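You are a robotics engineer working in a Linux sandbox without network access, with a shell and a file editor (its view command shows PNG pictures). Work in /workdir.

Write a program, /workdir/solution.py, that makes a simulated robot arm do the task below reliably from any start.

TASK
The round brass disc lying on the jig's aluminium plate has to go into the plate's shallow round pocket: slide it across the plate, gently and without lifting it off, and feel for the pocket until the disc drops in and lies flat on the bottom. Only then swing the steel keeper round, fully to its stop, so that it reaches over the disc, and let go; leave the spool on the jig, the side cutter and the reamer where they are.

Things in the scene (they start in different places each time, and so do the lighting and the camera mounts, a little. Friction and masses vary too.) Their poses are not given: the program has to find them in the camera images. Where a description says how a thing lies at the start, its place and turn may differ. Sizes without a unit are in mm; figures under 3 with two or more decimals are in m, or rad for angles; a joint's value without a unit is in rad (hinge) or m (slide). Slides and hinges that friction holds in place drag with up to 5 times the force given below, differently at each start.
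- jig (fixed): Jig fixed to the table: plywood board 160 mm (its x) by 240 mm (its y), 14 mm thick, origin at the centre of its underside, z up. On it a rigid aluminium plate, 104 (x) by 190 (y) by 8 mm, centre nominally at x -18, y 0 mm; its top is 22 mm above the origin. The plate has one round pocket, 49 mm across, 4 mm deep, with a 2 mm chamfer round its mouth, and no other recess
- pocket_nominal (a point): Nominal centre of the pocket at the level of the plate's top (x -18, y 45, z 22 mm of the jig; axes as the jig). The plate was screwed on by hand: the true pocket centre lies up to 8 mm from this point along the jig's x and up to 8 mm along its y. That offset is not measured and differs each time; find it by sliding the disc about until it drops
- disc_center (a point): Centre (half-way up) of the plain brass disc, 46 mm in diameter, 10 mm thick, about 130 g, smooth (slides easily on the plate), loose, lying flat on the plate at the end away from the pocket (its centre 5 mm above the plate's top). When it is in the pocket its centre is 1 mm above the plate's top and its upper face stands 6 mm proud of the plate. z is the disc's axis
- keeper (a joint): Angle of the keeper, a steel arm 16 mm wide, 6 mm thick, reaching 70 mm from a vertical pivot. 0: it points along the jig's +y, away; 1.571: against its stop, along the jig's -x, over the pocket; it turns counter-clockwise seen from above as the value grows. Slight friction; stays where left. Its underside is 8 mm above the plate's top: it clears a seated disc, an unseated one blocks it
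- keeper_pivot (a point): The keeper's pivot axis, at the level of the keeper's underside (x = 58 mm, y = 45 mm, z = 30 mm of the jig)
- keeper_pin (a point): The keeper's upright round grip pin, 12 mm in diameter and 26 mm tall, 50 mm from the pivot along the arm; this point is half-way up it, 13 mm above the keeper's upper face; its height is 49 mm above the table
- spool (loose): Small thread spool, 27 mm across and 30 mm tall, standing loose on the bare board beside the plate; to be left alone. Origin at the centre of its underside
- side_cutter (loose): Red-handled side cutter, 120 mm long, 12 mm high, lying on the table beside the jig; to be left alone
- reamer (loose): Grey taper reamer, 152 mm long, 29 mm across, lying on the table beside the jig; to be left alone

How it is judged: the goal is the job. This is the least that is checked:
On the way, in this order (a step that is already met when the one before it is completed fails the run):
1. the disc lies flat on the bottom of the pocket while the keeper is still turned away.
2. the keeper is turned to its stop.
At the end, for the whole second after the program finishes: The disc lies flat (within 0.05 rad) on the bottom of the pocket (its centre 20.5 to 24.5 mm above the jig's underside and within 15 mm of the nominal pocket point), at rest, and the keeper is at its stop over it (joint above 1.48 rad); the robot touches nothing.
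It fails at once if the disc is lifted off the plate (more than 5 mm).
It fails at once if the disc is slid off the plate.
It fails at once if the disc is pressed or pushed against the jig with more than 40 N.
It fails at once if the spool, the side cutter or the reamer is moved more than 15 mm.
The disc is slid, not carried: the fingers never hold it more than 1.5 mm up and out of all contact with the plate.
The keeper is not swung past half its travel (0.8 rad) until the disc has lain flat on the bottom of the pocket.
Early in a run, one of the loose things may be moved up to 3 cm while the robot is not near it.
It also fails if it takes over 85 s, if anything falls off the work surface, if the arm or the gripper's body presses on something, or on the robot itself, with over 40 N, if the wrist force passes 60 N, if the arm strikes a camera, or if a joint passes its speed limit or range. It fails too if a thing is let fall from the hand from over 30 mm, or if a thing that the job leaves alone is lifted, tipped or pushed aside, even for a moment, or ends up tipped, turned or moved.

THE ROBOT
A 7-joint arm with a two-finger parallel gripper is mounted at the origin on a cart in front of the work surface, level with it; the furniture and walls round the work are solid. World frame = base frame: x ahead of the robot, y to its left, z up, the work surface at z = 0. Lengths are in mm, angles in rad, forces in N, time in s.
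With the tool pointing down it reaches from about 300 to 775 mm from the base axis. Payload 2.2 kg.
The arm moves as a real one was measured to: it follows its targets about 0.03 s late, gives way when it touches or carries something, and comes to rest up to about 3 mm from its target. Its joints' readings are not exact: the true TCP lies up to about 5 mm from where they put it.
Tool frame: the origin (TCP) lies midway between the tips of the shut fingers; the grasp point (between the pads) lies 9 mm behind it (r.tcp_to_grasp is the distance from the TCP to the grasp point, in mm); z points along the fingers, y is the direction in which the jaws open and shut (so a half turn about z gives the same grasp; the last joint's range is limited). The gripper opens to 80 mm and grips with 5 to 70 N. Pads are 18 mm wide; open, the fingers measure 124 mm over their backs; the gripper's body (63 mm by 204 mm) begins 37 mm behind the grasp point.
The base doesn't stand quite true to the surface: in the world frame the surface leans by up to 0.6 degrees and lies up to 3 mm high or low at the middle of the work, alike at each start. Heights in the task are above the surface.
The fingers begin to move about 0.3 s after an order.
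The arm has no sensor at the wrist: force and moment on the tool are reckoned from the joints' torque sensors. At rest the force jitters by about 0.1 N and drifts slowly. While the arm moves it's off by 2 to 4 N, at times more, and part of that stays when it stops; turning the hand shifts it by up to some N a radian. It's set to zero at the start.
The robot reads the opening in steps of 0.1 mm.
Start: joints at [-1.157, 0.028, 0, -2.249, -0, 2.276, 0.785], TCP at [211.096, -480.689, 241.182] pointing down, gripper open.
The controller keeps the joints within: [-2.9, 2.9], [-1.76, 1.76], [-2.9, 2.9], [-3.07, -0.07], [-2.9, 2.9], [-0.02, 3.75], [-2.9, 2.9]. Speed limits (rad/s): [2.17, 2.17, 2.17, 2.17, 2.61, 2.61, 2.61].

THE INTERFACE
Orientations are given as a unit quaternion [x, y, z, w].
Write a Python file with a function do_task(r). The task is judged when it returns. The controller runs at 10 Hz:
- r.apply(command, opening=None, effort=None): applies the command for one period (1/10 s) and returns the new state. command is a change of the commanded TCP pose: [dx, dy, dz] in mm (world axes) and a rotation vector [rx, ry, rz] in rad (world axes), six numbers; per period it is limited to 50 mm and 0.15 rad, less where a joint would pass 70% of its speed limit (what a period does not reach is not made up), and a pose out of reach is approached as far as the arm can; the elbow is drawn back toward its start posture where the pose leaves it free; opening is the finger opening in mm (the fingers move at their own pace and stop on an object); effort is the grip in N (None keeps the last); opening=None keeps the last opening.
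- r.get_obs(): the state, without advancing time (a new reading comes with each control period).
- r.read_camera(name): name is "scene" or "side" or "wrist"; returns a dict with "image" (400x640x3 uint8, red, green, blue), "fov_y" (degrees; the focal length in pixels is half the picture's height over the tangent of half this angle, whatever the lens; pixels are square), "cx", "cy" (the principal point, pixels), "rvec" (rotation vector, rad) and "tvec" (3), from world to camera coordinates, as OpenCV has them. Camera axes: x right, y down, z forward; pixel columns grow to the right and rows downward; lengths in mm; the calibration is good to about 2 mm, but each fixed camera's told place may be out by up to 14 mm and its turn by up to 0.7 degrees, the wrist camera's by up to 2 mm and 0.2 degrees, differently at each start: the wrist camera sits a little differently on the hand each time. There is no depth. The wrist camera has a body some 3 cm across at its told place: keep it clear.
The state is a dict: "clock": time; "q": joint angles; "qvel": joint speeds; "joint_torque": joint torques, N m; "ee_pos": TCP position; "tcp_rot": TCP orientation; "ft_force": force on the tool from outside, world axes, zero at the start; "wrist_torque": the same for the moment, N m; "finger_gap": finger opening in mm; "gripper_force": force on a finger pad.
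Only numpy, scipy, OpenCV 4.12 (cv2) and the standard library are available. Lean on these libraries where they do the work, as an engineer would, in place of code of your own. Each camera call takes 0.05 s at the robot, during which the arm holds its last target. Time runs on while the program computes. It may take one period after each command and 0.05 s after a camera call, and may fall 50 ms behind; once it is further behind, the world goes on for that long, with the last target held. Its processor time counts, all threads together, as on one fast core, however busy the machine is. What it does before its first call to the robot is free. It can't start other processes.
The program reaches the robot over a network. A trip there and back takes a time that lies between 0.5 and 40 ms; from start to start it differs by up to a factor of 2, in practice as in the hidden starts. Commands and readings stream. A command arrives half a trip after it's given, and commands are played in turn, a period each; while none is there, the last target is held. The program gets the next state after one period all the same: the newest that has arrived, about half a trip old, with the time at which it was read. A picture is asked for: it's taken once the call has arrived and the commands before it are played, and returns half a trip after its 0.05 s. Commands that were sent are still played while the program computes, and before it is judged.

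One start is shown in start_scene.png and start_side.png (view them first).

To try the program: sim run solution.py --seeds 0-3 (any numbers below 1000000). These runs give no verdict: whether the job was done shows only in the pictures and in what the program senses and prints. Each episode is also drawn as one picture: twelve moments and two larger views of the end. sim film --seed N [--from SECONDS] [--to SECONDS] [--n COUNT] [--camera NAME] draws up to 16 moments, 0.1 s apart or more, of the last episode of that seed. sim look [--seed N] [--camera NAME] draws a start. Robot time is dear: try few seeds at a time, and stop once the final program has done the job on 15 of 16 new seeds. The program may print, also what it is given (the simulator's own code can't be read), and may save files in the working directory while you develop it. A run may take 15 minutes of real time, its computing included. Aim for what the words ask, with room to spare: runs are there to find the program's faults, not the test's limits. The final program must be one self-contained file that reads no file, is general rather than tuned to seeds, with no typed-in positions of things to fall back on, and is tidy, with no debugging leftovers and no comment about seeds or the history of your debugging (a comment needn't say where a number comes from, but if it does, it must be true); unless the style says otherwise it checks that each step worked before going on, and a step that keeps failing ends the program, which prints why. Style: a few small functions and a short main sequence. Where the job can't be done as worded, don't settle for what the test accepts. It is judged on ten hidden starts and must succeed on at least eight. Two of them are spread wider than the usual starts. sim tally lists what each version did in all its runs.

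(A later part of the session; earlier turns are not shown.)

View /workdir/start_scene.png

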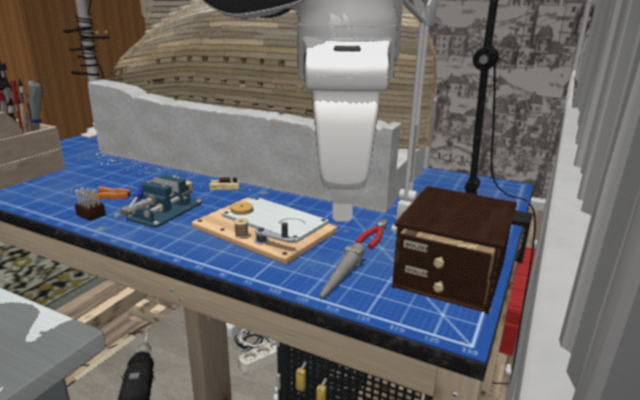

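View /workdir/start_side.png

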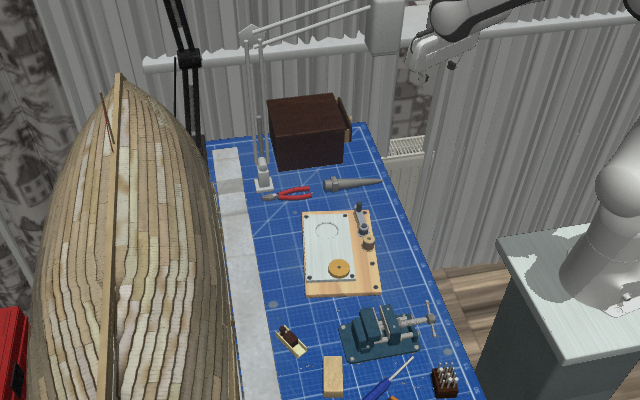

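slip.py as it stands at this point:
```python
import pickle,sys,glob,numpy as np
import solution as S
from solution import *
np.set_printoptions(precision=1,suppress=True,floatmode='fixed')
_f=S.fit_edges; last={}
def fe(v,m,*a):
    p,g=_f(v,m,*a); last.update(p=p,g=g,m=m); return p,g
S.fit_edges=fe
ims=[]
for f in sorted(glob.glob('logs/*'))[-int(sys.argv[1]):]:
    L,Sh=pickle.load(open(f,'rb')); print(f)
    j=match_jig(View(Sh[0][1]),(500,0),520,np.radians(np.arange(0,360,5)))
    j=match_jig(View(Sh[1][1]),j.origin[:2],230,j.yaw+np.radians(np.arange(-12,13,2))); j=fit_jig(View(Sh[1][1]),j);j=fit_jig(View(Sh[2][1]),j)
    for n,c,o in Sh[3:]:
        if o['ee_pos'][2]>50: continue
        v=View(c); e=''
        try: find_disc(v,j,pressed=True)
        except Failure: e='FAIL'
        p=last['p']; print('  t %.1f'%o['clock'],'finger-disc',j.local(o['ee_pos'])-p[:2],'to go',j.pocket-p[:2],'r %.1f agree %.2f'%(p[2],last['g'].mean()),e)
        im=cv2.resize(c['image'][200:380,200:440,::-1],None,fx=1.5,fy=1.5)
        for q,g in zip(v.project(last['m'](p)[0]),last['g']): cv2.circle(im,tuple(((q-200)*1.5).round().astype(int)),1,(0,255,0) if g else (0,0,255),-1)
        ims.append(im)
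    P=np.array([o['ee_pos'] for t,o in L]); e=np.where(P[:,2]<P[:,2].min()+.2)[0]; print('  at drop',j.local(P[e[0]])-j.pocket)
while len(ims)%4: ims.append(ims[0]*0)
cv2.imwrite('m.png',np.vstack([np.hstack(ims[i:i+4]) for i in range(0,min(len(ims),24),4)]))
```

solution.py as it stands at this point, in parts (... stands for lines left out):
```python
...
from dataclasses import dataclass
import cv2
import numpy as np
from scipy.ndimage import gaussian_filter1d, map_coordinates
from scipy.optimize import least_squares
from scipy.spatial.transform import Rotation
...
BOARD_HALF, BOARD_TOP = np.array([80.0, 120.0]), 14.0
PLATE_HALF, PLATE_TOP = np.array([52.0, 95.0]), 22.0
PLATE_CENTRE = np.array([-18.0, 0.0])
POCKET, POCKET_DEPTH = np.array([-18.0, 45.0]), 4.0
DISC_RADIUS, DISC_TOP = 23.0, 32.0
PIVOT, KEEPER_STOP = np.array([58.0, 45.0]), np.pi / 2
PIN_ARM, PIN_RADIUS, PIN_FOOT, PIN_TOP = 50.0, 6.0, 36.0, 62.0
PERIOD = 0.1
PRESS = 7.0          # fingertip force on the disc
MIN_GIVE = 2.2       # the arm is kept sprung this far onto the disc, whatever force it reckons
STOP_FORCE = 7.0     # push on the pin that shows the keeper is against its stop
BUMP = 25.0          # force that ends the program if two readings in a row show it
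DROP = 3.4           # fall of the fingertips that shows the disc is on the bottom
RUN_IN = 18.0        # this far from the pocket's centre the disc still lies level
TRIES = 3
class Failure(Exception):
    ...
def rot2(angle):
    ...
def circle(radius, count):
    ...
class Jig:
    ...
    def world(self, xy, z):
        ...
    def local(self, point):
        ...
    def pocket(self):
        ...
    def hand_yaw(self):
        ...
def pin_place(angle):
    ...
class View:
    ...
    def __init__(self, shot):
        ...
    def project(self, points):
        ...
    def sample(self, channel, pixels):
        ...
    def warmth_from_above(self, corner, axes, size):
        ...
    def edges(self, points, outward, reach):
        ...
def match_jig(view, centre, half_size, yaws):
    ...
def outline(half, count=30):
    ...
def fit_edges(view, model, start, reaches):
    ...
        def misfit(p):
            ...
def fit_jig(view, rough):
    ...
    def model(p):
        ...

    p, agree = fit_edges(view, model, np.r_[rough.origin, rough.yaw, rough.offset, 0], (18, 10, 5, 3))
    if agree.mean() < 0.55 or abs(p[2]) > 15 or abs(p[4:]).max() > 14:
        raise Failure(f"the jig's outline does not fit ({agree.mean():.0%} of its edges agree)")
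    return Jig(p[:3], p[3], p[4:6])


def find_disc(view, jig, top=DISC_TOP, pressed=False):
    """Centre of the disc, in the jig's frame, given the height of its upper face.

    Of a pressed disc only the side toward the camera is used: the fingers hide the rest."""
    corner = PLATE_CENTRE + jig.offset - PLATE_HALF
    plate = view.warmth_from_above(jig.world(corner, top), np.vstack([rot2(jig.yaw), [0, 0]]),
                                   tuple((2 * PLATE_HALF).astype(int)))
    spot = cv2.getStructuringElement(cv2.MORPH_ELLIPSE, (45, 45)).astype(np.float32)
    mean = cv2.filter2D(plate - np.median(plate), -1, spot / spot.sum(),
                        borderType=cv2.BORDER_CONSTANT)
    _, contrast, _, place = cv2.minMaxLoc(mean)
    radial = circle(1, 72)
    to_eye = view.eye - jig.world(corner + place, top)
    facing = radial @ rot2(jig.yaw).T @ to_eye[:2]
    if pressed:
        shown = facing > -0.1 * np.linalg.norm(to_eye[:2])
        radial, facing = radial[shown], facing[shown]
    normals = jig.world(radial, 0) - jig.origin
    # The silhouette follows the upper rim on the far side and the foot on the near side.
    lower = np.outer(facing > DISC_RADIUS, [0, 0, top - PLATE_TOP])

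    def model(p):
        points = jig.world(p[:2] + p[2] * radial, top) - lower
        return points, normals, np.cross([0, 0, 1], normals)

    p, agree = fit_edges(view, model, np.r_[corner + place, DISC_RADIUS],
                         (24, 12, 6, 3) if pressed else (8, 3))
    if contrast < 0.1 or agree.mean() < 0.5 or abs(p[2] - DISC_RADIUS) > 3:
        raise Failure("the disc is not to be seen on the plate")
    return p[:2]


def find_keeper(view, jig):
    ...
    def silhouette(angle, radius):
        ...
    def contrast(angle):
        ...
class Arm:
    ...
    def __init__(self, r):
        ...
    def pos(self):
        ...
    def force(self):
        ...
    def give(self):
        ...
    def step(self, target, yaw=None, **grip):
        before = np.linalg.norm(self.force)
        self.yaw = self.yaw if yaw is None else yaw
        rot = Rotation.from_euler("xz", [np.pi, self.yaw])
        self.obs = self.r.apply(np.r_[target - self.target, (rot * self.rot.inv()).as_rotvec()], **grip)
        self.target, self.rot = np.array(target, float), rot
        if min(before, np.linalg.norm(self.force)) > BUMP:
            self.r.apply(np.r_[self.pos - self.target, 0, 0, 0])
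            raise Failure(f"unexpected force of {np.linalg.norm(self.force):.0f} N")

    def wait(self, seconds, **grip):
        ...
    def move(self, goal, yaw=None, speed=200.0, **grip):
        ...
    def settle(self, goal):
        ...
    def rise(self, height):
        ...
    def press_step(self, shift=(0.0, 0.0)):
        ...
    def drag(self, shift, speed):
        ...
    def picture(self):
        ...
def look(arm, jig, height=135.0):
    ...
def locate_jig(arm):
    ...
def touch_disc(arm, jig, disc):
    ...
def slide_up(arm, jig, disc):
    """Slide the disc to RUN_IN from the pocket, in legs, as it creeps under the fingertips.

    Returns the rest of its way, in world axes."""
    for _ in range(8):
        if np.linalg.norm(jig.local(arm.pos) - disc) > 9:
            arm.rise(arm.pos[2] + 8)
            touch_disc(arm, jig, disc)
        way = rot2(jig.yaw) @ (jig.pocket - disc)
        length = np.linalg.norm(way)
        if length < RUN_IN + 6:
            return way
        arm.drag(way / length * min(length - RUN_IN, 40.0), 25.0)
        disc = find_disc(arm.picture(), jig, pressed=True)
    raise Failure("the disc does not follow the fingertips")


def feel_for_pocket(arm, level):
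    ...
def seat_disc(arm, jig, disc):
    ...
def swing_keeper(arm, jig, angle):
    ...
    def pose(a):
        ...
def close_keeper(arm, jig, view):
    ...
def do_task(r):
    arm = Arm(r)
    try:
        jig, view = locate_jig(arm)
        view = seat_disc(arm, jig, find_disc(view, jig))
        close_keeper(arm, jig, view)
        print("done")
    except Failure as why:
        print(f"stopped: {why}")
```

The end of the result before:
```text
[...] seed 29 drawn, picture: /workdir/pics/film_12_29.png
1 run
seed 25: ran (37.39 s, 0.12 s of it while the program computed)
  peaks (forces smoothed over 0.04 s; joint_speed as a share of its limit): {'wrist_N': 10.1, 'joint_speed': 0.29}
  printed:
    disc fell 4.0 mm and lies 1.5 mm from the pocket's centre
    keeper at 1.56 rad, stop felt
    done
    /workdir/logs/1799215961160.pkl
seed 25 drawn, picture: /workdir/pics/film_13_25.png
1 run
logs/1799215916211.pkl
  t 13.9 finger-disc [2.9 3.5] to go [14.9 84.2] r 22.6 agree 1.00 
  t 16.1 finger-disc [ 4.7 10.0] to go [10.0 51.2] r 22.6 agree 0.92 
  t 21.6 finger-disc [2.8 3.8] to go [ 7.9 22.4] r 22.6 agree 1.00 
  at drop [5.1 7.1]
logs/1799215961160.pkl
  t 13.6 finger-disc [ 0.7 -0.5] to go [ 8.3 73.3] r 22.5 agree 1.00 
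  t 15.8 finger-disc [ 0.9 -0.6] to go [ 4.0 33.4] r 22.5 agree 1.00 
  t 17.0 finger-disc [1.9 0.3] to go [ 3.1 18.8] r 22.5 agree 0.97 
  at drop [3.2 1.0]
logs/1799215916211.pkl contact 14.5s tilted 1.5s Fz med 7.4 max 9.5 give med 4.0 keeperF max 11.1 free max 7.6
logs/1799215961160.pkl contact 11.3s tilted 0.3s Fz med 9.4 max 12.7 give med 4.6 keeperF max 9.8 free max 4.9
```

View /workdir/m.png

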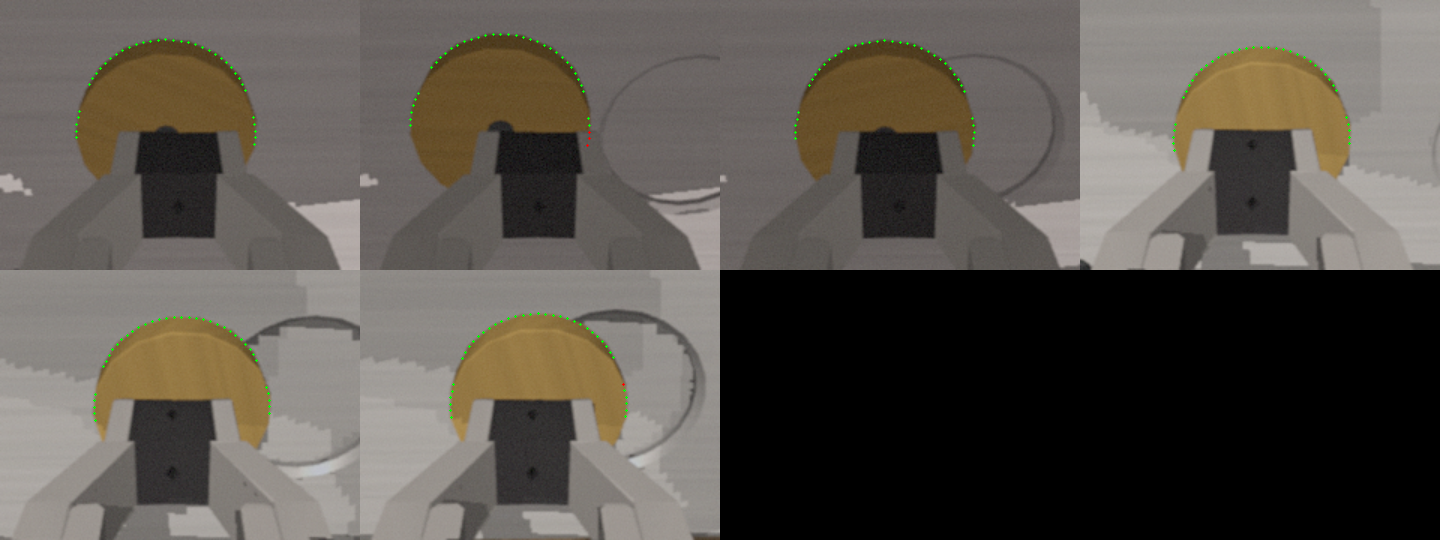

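```bash
cd /workdir; python3 - <<'E'
s=open('solution.py').read()
def rep(a,b):
    global s
    assert s.count(a)==1,a
    s=s.replace(a,b)
rep("top=DISC_TOP, pressed=False):","top=DISC_TOP, fingertips=None):")
rep('''    Of a pressed disc only the side toward the camera is used: the fingers hide the rest."""
''','''    A disc pressed at `fingertips` is sought there, by the side that they leave in view."""
    pressed = fingertips is not None
''')
rep('''    _, contrast, _, place = cv2.minMaxLoc(mean)
''','''    if pressed:
        cells = corner + np.indices(mean.shape)[::-1].transpose(1, 2, 0)
        mean[np.linalg.norm(cells - fingertips, axis=2) > DISC_RADIUS] = 0
    _, contrast, _, place = cv2.minMaxLoc(mean)
''')
rep("jig, pressed=True)","jig, fingertips=jig.local(arm.pos))")
rep('''            self.r.apply(np.r_[self.pos - self.target, 0, 0, 0])
''','')
rep('''        print(f"stopped: {why}")''','''        r.apply(np.r_[arm.pos - arm.target, 0, 0, 0])    # stop pushing
        print(f"stopped: {why}")''')
open('solution.py','w').write(s)
E
sed -i 's/pressed=True/fingertips=j.local(o["ee_pos"])/' slip.py; python3 slip.py 2; cat solution.py; sim run solution.py --seeds 100-105
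```

```text
logs/1799215916211.pkl
  t 13.9 finger-disc [2.9 3.5] to go [14.9 84.2] r 22.6 agree 1.00 
  t 16.1 finger-disc [ 4.7 10.0] to go [10.0 51.2] r 22.6 agree 0.92 
  t 21.6 finger-disc [2.8 3.8] to go [ 7.9 22.4] r 22.6 agree 1.00 
  at drop [5.1 7.1]
logs/1799215961160.pkl
  t 13.6 finger-disc [ 0.7 -0.5] to go [ 8.3 73.3] r 22.5 agree 1.00 
  t 15.8 finger-disc [ 0.9 -0.6] to go [ 4.0 33.4] r 22.5 agree 1.00 
  t 17.0 finger-disc [1.9 0.3] to go [ 3.1 18.8] r 22.5 agree 0.97 
  at drop [3.2 1.0]
"""Slide the brass disc into the jig's pocket, then swing the keeper over it.

The jig, the disc and the keeper are found in the pictures. The shut fingertips
press lightly on the disc and drag it until they feel it drop; then the keeper
is taken by its pin and turned until its stop is felt. Units: mm, rad, N, s.
"""
from dataclasses import dataclass

import cv2
import numpy as np
from scipy.ndimage import gaussian_filter1d, map_coordinates
from scipy.optimize import least_squares
from scipy.spatial.transform import Rotation

cv2.setNumThreads(1)

# The jig, in its own frame.
BOARD_HALF, BOARD_TOP = np.array([80.0, 120.0]), 14.0
PLATE_HALF, PLATE_TOP = np.array([52.0, 95.0]), 22.0
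PLATE_CENTRE = np.array([-18.0, 0.0])
POCKET, POCKET_DEPTH = np.array([-18.0, 45.0]), 4.0
DISC_RADIUS, DISC_TOP = 23.0, 32.0
PIVOT, KEEPER_STOP = np.array([58.0, 45.0]), np.pi / 2
PIN_ARM, PIN_RADIUS, PIN_FOOT, PIN_TOP = 50.0, 6.0, 36.0, 62.0

PERIOD = 0.1
PRESS = 7.0          # fingertip force on the disc
MIN_GIVE = 2.2       # the arm is kept sprung this far onto the disc, whatever force it reckons
STOP_FORCE = 7.0     # push on the pin that shows the keeper is against its stop
BUMP = 25.0          # force that ends the program if two readings in a row show it
DROP = 3.4           # fall of the fingertips that shows the disc is on the bottom
RUN_IN = 18.0        # this far from the pocket's centre the disc still lies level
TRIES = 3


class Failure(Exception):
    """A step did not work; the message says why."""


def rot2(angle):
    c, s = np.cos(angle), np.sin(angle)
    return np.array([[c, -s], [s, c]])


def circle(radius, count):
    angles = np.linspace(0, 2 * np.pi, count, endpoint=False)
    return radius * np.c_[np.cos(angles), np.sin(angles)]


@dataclass
class Jig:
    origin: np.ndarray       # world x, y, z
    yaw: float
    offset: np.ndarray       # of the plate from its nominal place, jig axes

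    def world(self, xy, z):
        flat = np.asarray(xy, float) @ rot2(self.yaw).T
        return self.origin + np.concatenate([flat, np.full_like(flat[..., :1], z)], axis=-1)

    def local(self, point):
        return (point - self.origin)[:2] @ rot2(self.yaw)

    @property
    def pocket(self):
        return POCKET + self.offset

    @property
    def hand_yaw(self):
        """Hand turn that lines the jaws up with the jig's y, camera away from the base."""
        return (self.yaw + np.pi / 2) % np.pi - np.pi / 2


def pin_place(angle):
    return PIVOT + rot2(angle) @ [0.0, PIN_ARM]


# ---------------------------------------------------------------- seeing

class View:
    """One calibrated picture. Its warmth (red against blue) hardly changes in shadow."""

    def __init__(self, shot):
        rgb = shot["image"].astype(np.float32)
        self.warmth = (rgb[..., 0] - rgb[..., 2]) / (rgb[..., 0] + rgb[..., 2] + 10)
        self.light = np.log(rgb.max(axis=2) + 10)
        f = rgb.shape[0] / 2 / np.tan(np.radians(shot["fov_y"]) / 2)
        lens = np.array([[f, 0, shot["cx"]], [0, f, shot["cy"]], [0, 0, 1]])
        rot = cv2.Rodrigues(np.asarray(shot["rvec"], float))[0]
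        self.matrix = lens @ np.c_[rot, shot["tvec"]]
        self.eye = -rot.T @ shot["tvec"]

    def project(self, points):
        p = points @ self.matrix[:, :3].T + self.matrix[:, 3]
        return p[..., :2] / p[..., 2:]

    def sample(self, channel, pixels):
        return map_coordinates(channel, [pixels[..., 1], pixels[..., 0]], order=1, mode="nearest")

    def warmth_from_above(self, corner, axes, size):
        """Warmth on a plane grid: pixel (u, v) lies at corner + axes @ (u, v)."""
        plane = np.vstack([np.c_[axes, corner], [0, 0, 1]])
        return cv2.warpPerspective(self.warmth, self.matrix @ plane, size,
                                   flags=cv2.INTER_LINEAR | cv2.WARP_INVERSE_MAP)

    def edges(self, points, outward, reach):
        """Pixels near the model points where the warmth falls fastest along `outward`."""
        start = self.project(points)
        normal = self.project(points + outward) - start
        normal /= np.linalg.norm(normal, axis=1, keepdims=True)
        steps = np.arange(-reach, reach + 0.1, 0.25)
        profile = self.sample(self.warmth, start[:, None] + steps[:, None] * normal[:, None])
        fall = -4 * gaussian_filter1d(profile, 4, axis=1, order=1, mode="nearest")
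        best = fall.argmax(axis=1)
        clear = (fall.max(axis=1) > 0.012) & (best > 0) & (best < len(steps) - 1)
        inside = ((start > 3) & (start < np.array(self.warmth.shape[::-1]) - 4)).all(axis=1)
        return start + steps[best, None] * normal, clear & inside


def match_jig(view, centre, half_size, yaws):
    """Rough jig pose: best match of a warm board with a grey plate on the blue mat."""
    step, pad = 4.0, 42
    corner = np.r_[np.asarray(centre) - half_size, BOARD_TOP]
    size = (int(2 * half_size / step),) * 2
    top = np.clip(view.warmth_from_above(corner, step * np.eye(3, 2), size), -0.25, 0.25)
    grid = step * np.stack(np.meshgrid(*[np.arange(-pad, pad + 1)] * 2), axis=-1)
    found = []
    for yaw in yaws:
        p = grid @ rot2(yaw)
        model = np.full(p.shape[:2], -0.25, np.float32)
        model[(abs(p) < BOARD_HALF).all(axis=2)] = 0.22
        model[(abs(p - PLATE_CENTRE) < PLATE_HALF).all(axis=2)] = 0.02
        used = (abs(p) < BOARD_HALF + 25).all(axis=2)
        model = (model - model[used].mean()) * used
        _, score, _, place = cv2.minMaxLoc(cv2.matchTemplate(top, model, cv2.TM_CCORR))
        found.append((score / (model ** 2).sum(), place, yaw))
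    score, place, yaw = max(found)
    if score < 0.45:
        raise Failure(f"the jig is not in the picture (match {score:.2f})")
    return Jig(np.r_[corner[:2] + step * (np.array(place) + pad), 0.0], yaw, np.zeros(2))


def outline(half, count=30):
    """Points along a rectangle's sides, short of its corners, and their outward normals."""
    normals = np.repeat(circle(1, 4).round(), count, axis=0)
    along = np.tile(np.linspace(-0.9, 0.9, count), 4)[:, None]
    return (normals + along * normals[:, ::-1]) * half, normals


def fit_edges(view, model, start, reaches):
    """Fit model(params) -> (points, normals, tangents) to the picture's warmth edges.

    Returns the parameters and, for each point, whether an edge bears it out."""
    params = np.asarray(start, float)
    for reach in reaches:
        points, normals, tangents = model(params)
        pixels, clear = view.edges(points, normals, reach)
        along = view.project(points + tangents) - view.project(points)
        across = along[:, ::-1] * [1, -1] / np.linalg.norm(along, axis=1, keepdims=True)

        def misfit(p):
            return ((view.project(model(p)[0]) - pixels) * across).sum(axis=1) * clear

        params = least_squares(misfit, params, loss="cauchy", f_scale=reach / 6, max_nfev=15).x
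    return params, clear & (abs(misfit(params)) < 1.2)


def fit_jig(view, rough):
    """Jig pose and plate offset from the outlines of the board and the plate."""
    (board, outward), (plate, _) = outline(BOARD_HALF), outline(PLATE_HALF)
    normals = np.vstack([outward, -outward])         # the plate is colder than the board

    def model(p):
        jig, inset = Jig(p[:3], p[3], p[4:6]), p[6]  # the board's edge may look drawn in a little
        points = np.vstack([jig.world(board - inset * outward, BOARD_TOP),
                            jig.world(plate + PLATE_CENTRE + jig.offset, PLATE_TOP)])
        return points, jig.world(normals, 0) - p[:3], jig.world(normals[:, ::-1], 0) - p[:3]

    p, agree = fit_edges(view, model, np.r_[rough.origin, rough.yaw, rough.offset, 0], (18, 10, 5, 3))
    if agree.mean() < 0.55 or abs(p[2]) > 15 or abs(p[4:]).max() > 14:
        raise Failure(f"the jig's outline does not fit ({agree.mean():.0%} of its edges agree)")
    return Jig(p[:3], p[3], p[4:6])


def find_disc(view, jig, top=DISC_TOP, fingertips=None):
    """Centre of the disc, in the jig's frame, given the height of its upper face.

    A disc pressed at `fingertips` is sought there, by the side that they leave in view."""
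    pressed = fingertips is not None
    corner = PLATE_CENTRE + jig.offset - PLATE_HALF
    plate = view.warmth_from_above(jig.world(corner, top), np.vstack([rot2(jig.yaw), [0, 0]]),
                                   tuple((2 * PLATE_HALF).astype(int)))
    spot = cv2.getStructuringElement(cv2.MORPH_ELLIPSE, (45, 45)).astype(np.float32)
    mean = cv2.filter2D(plate - np.median(plate), -1, spot / spot.sum(),
                        borderType=cv2.BORDER_CONSTANT)
    if pressed:
        cells = corner + np.indices(mean.shape)[::-1].transpose(1, 2, 0)
        mean[np.linalg.norm(cells - fingertips, axis=2) > DISC_RADIUS] = 0
    _, contrast, _, place = cv2.minMaxLoc(mean)
    radial = circle(1, 72)
    to_eye = view.eye - jig.world(corner + place, top)
    facing = radial @ rot2(jig.yaw).T @ to_eye[:2]
    if pressed:
        shown = facing > -0.1 * np.linalg.norm(to_eye[:2])
        radial, facing = radial[shown], facing[shown]
    normals = jig.world(radial, 0) - jig.origin
    # The silhouette follows the upper rim on the far side and the foot on the near side.
    lower = np.outer(facing > DISC_RADIUS, [0, 0, top - PLATE_TOP])

    def model(p):
        points = jig.world(p[:2] + p[2] * radial, top) - lower
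        return points, normals, np.cross([0, 0, 1], normals)

    p, agree = fit_edges(view, model, np.r_[corner + place, DISC_RADIUS],
                         (24, 12, 6, 3) if pressed else (8, 3))
    if contrast < 0.1 or agree.mean() < 0.5 or abs(p[2] - DISC_RADIUS) > 3:
        raise Failure("the disc is not to be seen on the plate")
    return p[:2]


def find_keeper(view, jig):
    """Keeper angle at which its pin's silhouette is darkest against what surrounds it."""
    def silhouette(angle, radius):
        ring = pin_place(angle) + circle(radius, 16)
        ends = np.vstack([jig.world(ring, PIN_FOOT), jig.world(ring, PIN_TOP)])
        hull = cv2.convexHull(view.project(ends).astype(np.float32))[:, 0]
        share = np.linspace(0, 1, 60, endpoint=False)
        closed = np.vstack([hull, hull[:1]])
        run = np.r_[0, np.cumsum(np.linalg.norm(np.diff(closed, axis=0), axis=1))]
        return np.c_[[np.interp(share * run[-1], run, c) for c in closed.T]].T

    def contrast(angle):
        inside, outside = silhouette(angle, PIN_RADIUS - 2), silhouette(angle, PIN_RADIUS + 2)
        tint = abs(view.sample(view.warmth, inside)).mean()
        return view.sample(view.light, outside).mean() - view.sample(view.light, inside).mean() - tint

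    angles = np.arange(-0.2, KEEPER_STOP + 0.2, 0.02)
    scores = gaussian_filter1d([contrast(a) for a in angles], 1)
    if scores.max() < 0.12:
        raise Failure("the keeper's pin is not to be seen")
    return angles[scores.argmax()]


# ---------------------------------------------------------------- moving

class Arm:
    """Keeps the commanded pose, tool pointing down, and watches the force."""

    def __init__(self, r):
        self.r, self.obs = r, r.get_obs()
        self.target = self.pos.copy()
        self.rot = Rotation.from_quat(self.obs["tcp_rot"])
        tool_x = self.rot.apply([1, 0, 0])
        self.yaw = np.arctan2(tool_x[1], tool_x[0])
        self.bias, self.sag = np.zeros(3), 0.0

    @property
    def pos(self):
        return np.asarray(self.obs["ee_pos"], float)

    @property
    def force(self):
        return self.obs["ft_force"] - self.bias

    @property
    def give(self):
        """How far something holds the tool above its target."""
        return self.pos[2] - self.target[2] - self.sag

    def step(self, target, yaw=None, **grip):
        before = np.linalg.norm(self.force)
        self.yaw = self.yaw if yaw is None else yaw
        rot = Rotation.from_euler("xz", [np.pi, self.yaw])
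        self.obs = self.r.apply(np.r_[target - self.target, (rot * self.rot.inv()).as_rotvec()], **grip)
        self.target, self.rot = np.array(target, float), rot
        if min(before, np.linalg.norm(self.force)) > BUMP:
            raise Failure(f"unexpected force of {np.linalg.norm(self.force):.0f} N")

    def wait(self, seconds, **grip):
        for _ in range(round(seconds / PERIOD)):
            self.step(self.target, **grip)

    def move(self, goal, yaw=None, speed=200.0, **grip):
        start, start_yaw = self.target, self.yaw
        turn = 0.0 if yaw is None else yaw - start_yaw
        count = int(1.5 * max(np.linalg.norm(goal - start) / speed, abs(turn) / 1.0) / PERIOD) + 2
        for u in np.arange(1, count + 1) / count:
            u = u * u * (3 - 2 * u)
            self.step(start + u * (goal - start), start_yaw + u * turn, **grip)

    def settle(self, goal):
        """In free air: take out the resting error and zero the force."""
        self.wait(0.3)
        self.step(self.target + np.clip(goal - self.pos, -4, 4))
        self.wait(0.3)
        self.bias = np.array(self.obs["ft_force"], float)
        self.sag = self.pos[2] - self.target[2]

    def rise(self, height):
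        self.move(np.r_[self.target[:2], height], speed=100.0)

    def press_step(self, shift=(0.0, 0.0)):
        """Move sideways by `shift` while holding the fingertip force at PRESS."""
        lift = min(0.12 * (self.force[2] - PRESS), 0.3 * (self.give - MIN_GIVE))
        self.step(self.target + np.r_[shift, np.clip(lift, -0.7, 0.7)])

    def drag(self, shift, speed):
        """Slide the pressed disc by `shift`."""
        count = int(np.linalg.norm(shift) / speed / PERIOD) + 1
        for _ in range(count):
            self.press_step(shift / count)

    def picture(self):
        self.wait(0.4)
        return View(self.r.read_camera("wrist"))


# ---------------------------------------------------------------- the job

def look(arm, jig, height=135.0):
    """Wrist picture of the whole jig, the open fingers out of the way."""
    back = rot2(jig.hand_yaw) @ [-38.0, 0.0]
    arm.move(jig.origin + np.r_[back, height], jig.hand_yaw, opening=80)
    return arm.picture()


def locate_jig(arm):
    """Search the arm's reach from the side camera, then measure from the wrist."""
    side = View(arm.r.read_camera("side"))
    jig = match_jig(side, (500.0, 0.0), 520.0, np.radians(np.arange(0, 360, 5)))
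    # Draw in toward the base first, clear of the lamp that hangs over the bench.
    arm.move(np.r_[arm.target[:2] * 360 / np.linalg.norm(arm.target[:2]), 200.0])
    for _ in range(TRIES):
        view = look(arm, jig, 165.0)
        jig = match_jig(view, jig.origin[:2], 230.0, jig.yaw + np.radians(np.arange(-12, 13, 2)))
        try:
            jig = fit_jig(view, jig)
            view = look(arm, jig)
            return fit_jig(view, jig), view
        except Failure as why:
            print(f"looking again: {why}")
    raise Failure("the jig could not be measured")


def touch_disc(arm, jig, disc):
    """Press the shut fingertips on the disc's middle."""
    above = jig.world(disc, DISC_TOP + 9)
    arm.move(above, speed=80.0)
    arm.settle(above)
    while arm.force[2] < 0.7 * PRESS or arm.give < 0.8 * MIN_GIVE:
        arm.press_step()
        if arm.target[2] < above[2] - 26:
            raise Failure("the fingertips did not meet the disc")
    for _ in range(6):
        arm.press_step()
    if arm.pos[2] > above[2] - 3:
        raise Failure("the hand was stopped above the disc")


def slide_up(arm, jig, disc):
    """Slide the disc to RUN_IN from the pocket, in legs, as it creeps under the fingertips.

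    Returns the rest of its way, in world axes."""
    for _ in range(8):
        if np.linalg.norm(jig.local(arm.pos) - disc) > 9:
            arm.rise(arm.pos[2] + 8)
            touch_disc(arm, jig, disc)
        way = rot2(jig.yaw) @ (jig.pocket - disc)
        length = np.linalg.norm(way)
        if length < RUN_IN + 6:
            return way
        arm.drag(way / length * min(length - RUN_IN, 40.0), 25.0)
        disc = find_disc(arm.picture(), jig, fingertips=jig.local(arm.pos))
    raise Failure("the disc does not follow the fingertips")


def feel_for_pocket(arm, level):
    """Spiral outward until the fingertips fall below `level`, then rub the disc home."""
    centre, turn = arm.target[:2], 0.0
    while arm.pos[2] > level - DROP:
        radius = 1 + 0.6 * turn
        if radius > 12:
            return False
        arm.press_step(centre + rot2(turn) @ [radius, 0] - arm.target[:2])
        turn += min(0.4, 1.5 / radius)
    centre = arm.pos[:2]
    for point in [*circle(3.0, 16), *np.zeros((4, 2))]:
        arm.press_step(centre + point - arm.target[:2])
    return arm.pos[2] < level - DROP


def seat_disc(arm, jig, disc):
    """Slide the disc until it is both felt and seen in the pocket; returns the last picture."""
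    level = jig.origin[2] + DISC_TOP
    for _ in range(TRIES):
        arm.move(jig.world(disc, DISC_TOP + 65))
        disc = find_disc(arm.picture(), jig)         # afresh: it may have been moved
        arm.move(jig.world(disc, DISC_TOP + 39), speed=40.0, opening=0, effort=30)
        touch_disc(arm, jig, disc)
        way = slide_up(arm, jig, disc)
        if np.linalg.norm(way) > 0.7 * RUN_IN:
            level = arm.pos[2]
        arm.drag(way, 8.0)
        dropped = feel_for_pocket(arm, level)
        fall = level - arm.pos[2]
        arm.rise(jig.origin[2] + PIN_TOP + 15)
        view = look(arm, jig)
        disc = find_disc(view, jig, DISC_TOP - POCKET_DEPTH * dropped)
        miss = np.linalg.norm(disc - jig.pocket)
        print(f"disc fell {fall:.1f} mm and lies {miss:.1f} mm from the pocket's centre")
        if dropped and miss < 3.5:
            return view
    raise Failure("the disc did not go into the pocket")


def swing_keeper(arm, jig, angle):
    """Take the pin, jaws along its path, and turn it until it stalls. True if it did."""
    def pose(a):
        return jig.world(pin_place(a), PIN_FOOT + 11), jig.hand_yaw + a - KEEPER_STOP

    grasp, yaw = pose(angle)
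    clearance = np.array([0, 0, 26.0])
    arm.move(grasp + clearance, yaw, opening=36)
    arm.settle(grasp + clearance)
    arm.move(arm.target - clearance, speed=60.0)
    arm.wait(1.0, opening=0, effort=10)
    stalled = False
    if abs(arm.obs["finger_gap"] - 2 * PIN_RADIUS) < 3:
        trim, trail = arm.target - grasp, [arm.pos] * 3
        while not stalled and angle < KEEPER_STOP + 0.3:
            near = angle > KEEPER_STOP - 0.12
            angle += 0.015 if near else 0.04
            place, yaw = pose(angle)
            arm.step(place + trim, yaw)
            trail.append(arm.pos)
            push = arm.force[:2] @ rot2(jig.yaw + angle)[:, 0]
            stalled = near and push > STOP_FORCE and np.linalg.norm(trail[-1] - trail[-4]) < 0.8
        arm.move(arm.pos + 0.25 * (arm.target - arm.pos), speed=20.0)   # ease off before letting go
    arm.wait(0.8, opening=36)
    arm.rise(grasp[2] + clearance[2])
    return stalled


def close_keeper(arm, jig, view):
    """Swing the keeper until it is both felt and seen at its stop."""
    angle = find_keeper(view, jig)
    for _ in range(TRIES):
        stalled = swing_keeper(arm, jig, angle)
        angle = find_keeper(look(arm, jig), jig)
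        print(f"keeper at {angle:.2f} rad, stop {'felt' if stalled else 'not felt'}")
        if stalled and angle > KEEPER_STOP - 0.07:
            return
    raise Failure("the keeper did not reach its stop")


def do_task(r):
    arm = Arm(r)
    try:
        jig, view = locate_jig(arm)
        view = seat_disc(arm, jig, find_disc(view, jig))
        close_keeper(arm, jig, view)
        print("done")
    except Failure as why:
        r.apply(np.r_[arm.pos - arm.target, 0, 0, 0])    # stop pushing
        print(f"stopped: {why}")
seed 100: ran (36.64 s, 0.07 s of it while the program computed)
  peaks (forces smoothed over 0.04 s; joint_speed as a share of its limit): {'wrist_N': 8.69, 'joint_speed': 0.28}
  printed:
    disc fell 4.1 mm and lies 1.8 mm from the pocket's centre
    keeper at 1.56 rad, stop felt
    done
seed 101: ran (34.65 s, 0.07 s of it while the program computed)
  peaks (forces smoothed over 0.04 s; joint_speed as a share of its limit): {'wrist_N': 8.97, 'joint_speed': 0.28}
  printed:
    disc fell 4.1 mm and lies 1.6 mm from the pocket's centre
    keeper at 1.56 rad, stop felt
    done
seed 102: ran (35.24 s, 0.07 s of it while the program computed)
  peaks (forces smoothed over 0.04 s; joint_speed as a share of its limit): {'wrist_N': 8.91, 'joint_speed': 0.28}
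  printed:
    disc fell 4.1 mm and lies 1.6 mm from the pocket's centre
    keeper at 1.56 rad, stop felt
    done
seed 103: ran (38.43 s, 0.07 s of it while the program computed)
  peaks (forces smoothed over 0.04 s; joint_speed as a share of its limit): {'wrist_N': 9.99, 'joint_speed': 0.29}
  printed:
    disc fell 4.2 mm and lies 1.6 mm from the pocket's centre
    keeper at 1.56 rad, stop felt
    done
seed 104: ran (37.45 s, 0.07 s of it while the program computed)
  peaks (forces smoothed over 0.04 s; joint_speed as a share of its limit): {'wrist_N': 9.3, 'joint_speed': 0.28}
  printed:
    disc fell 4.1 mm and lies 1.5 mm from the pocket's centre
    keeper at 1.56 rad, stop felt
    done
seed 105: ran (37.13 s, 0.07 s of it while the program computed)
  peaks (forces smoothed over 0.04 s; joint_speed as a share of its limit): {'wrist_N': 8.88, 'joint_speed': 0.28}
  printed:
    disc fell 4.1 mm and lies 1.6 mm from the pocket's centre
    keeper at 1.56 rad, stop felt
    done
seed 100 drawn, picture: /workdir/pics/film_19_100.png
seed 101 drawn, picture: /workdir/pics/film_19_101.png
seed 102 drawn, picture: /workdir/pics/film_19_102.png
seed 103 drawn, picture: /workdir/pics/film_19_103.png
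seed 104 drawn, picture: /workdir/pics/film_19_104.png
seed 105 drawn, picture: /workdir/pics/film_19_105.png
6 run
```

```bash
cd /workdir; sim run solution.py --seeds 106-115 | grep -v -e printed -e drawn; python3 - <<'E'
import cv2,glob,numpy as np
a=[cv2.resize(cv2.imread(glob.glob('pics/film_*_%d.png'%s)[0])[675:,:600],None,fx=.75,fy=.75,interpolation=cv2.INTER_AREA) for s in range(100,116)]
cv2.imwrite('m.png',np.vstack([np.hstack(a[i:i+4]) for i in range(0,16,4)]))
E
sim tally
```

View /workdir/m.png

```text
seed 106: ran (37.49 s, 0.11 s of it while the program computed)
  peaks (forces smoothed over 0.04 s; joint_speed as a share of its limit): {'wrist_N': 8.53, 'joint_speed': 0.29}
    disc fell 4.1 mm and lies 1.9 mm from the pocket's centre
    keeper at 1.56 rad, stop felt
    done
seed 107: ran (37.65 s, 0.1 s of it while the program computed)
  peaks (forces smoothed over 0.04 s; joint_speed as a share of its limit): {'wrist_N': 11.08, 'joint_speed': 0.29}
    disc fell 4.1 mm and lies 1.6 mm from the pocket's centre
    keeper at 1.56 rad, stop felt
    done
seed 108: ran (37.15 s, 0.07 s of it while the program computed)
  peaks (forces smoothed over 0.04 s; joint_speed as a share of its limit): {'wrist_N': 7.06, 'joint_speed': 0.28}
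    disc fell 4.1 mm and lies 1.5 mm from the pocket's centre
    keeper at 1.56 rad, stop felt
    done
seed 109: ran (35.83 s, 0.07 s of it while the program computed)
  peaks (forces smoothed over 0.04 s; joint_speed as a share of its limit): {'wrist_N': 9.1, 'joint_speed': 0.28}
    disc fell 4.1 mm and lies 0.7 mm from the pocket's centre
    keeper at 1.56 rad, stop felt
    done
seed 110: ran (37.04 s, 0.07 s of it while the program computed)
  peaks (forces smoothed over 0.04 s; joint_speed as a share of its limit): {'wrist_N': 12.78, 'joint_speed': 0.28}
    disc fell 4.1 mm and lies 1.2 mm from the pocket's centre
    keeper at 1.56 rad, stop felt
    done
seed 111: ran (37.33 s, 0.07 s of it while the program computed)
  peaks (forces smoothed over 0.04 s; joint_speed as a share of its limit): {'wrist_N': 10.72, 'joint_speed': 0.29}
    disc fell 4.1 mm and lies 1.1 mm from the pocket's centre
    keeper at 1.54 rad, stop felt
    done
seed 112: ran (35.83 s, 0.07 s of it while the program computed)
  peaks (forces smoothed over 0.04 s; joint_speed as a share of its limit): {'wrist_N': 9.03, 'joint_speed': 0.28}
    disc fell 4.1 mm and lies 1.3 mm from the pocket's centre
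    keeper at 1.56 rad, stop felt
    done
seed 113: ran (35.18 s, 0.07 s of it while the program computed)
  peaks (forces smoothed over 0.04 s; joint_speed as a share of its limit): {'wrist_N': 11.14, 'joint_speed': 0.29}
    disc fell 4.1 mm and lies 1.8 mm from the pocket's centre
    keeper at 1.56 rad, stop felt
    done
seed 114: ran (42.38 s, 0.09 s of it while the program computed)
  peaks (forces smoothed over 0.04 s; joint_speed as a share of its limit): {'wrist_N': 12.77, 'joint_speed': 0.29}
    disc fell 4.2 mm and lies 1.9 mm from the pocket's centre
    keeper at 1.56 rad, stop felt
    done
seed 115: ran (41.86 s, 0.07 s of it while the program computed)
  peaks (forces smoothed over 0.04 s; joint_speed as a share of its limit): {'wrist_N': 7.27, 'joint_speed': 0.29}
    disc fell 4.2 mm and lies 1.8 mm from the pocket's centre
    keeper at 1.54 rad, stop felt
    done
10 run
version 1, probe.py: 1 runs, on seeds 0; peak wrist force 0 N, highest fall 0 mm, largest shift of a thing to be left alone 0 mm
version 2, probe.py: 1 runs, on seeds 14; peak wrist force 1 N, highest fall 0 mm, largest shift of a thing to be left alone 0 mm
version 3, dev.py: 1 runs, on seeds 21; peak wrist force 11 N, highest fall 0 mm, largest shift of a thing to be left alone 0 mm
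version 4, dev.py: 4 runs, on seeds 23-26; peak wrist force 14 N, highest fall 0 mm, largest shift of a thing to be left alone 0 mm
version 5, dev.py: 4 runs, on seeds 25,27-29; peak wrist force 12 N, highest fall 0 mm, largest shift of a thing to be left alone 0 mm
version 6, dev.py: 2 runs, on seeds 25,29; peak wrist force 10 N, highest fall 0 mm, largest shift of a thing to be left alone 0 mm
version 7, solution.py as it stands: 16 runs, on seeds 100-115; peak wrist force 13 N, highest fall 0 mm, largest shift of a thing to be left alone 0 mm
```

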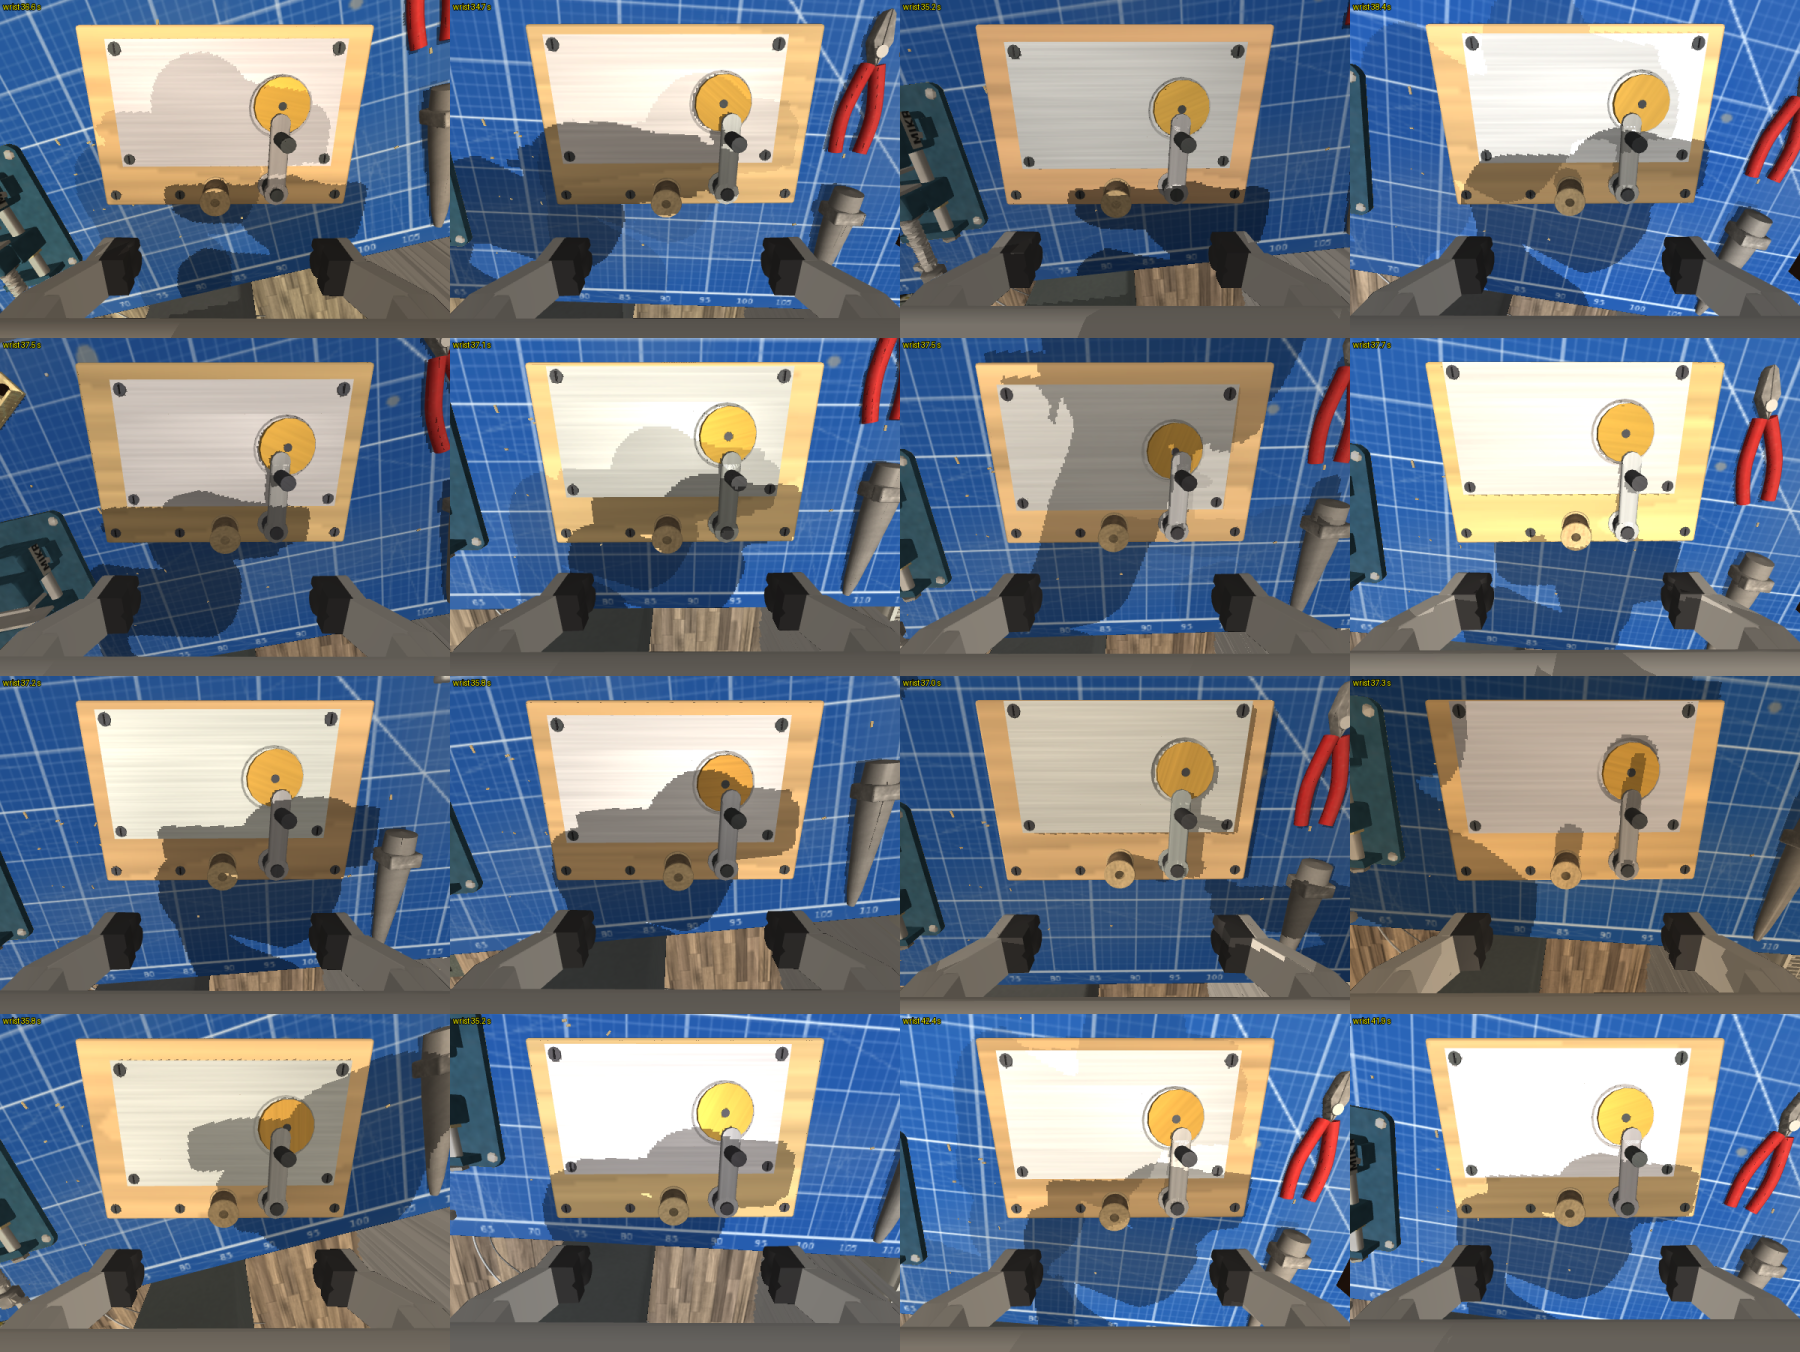

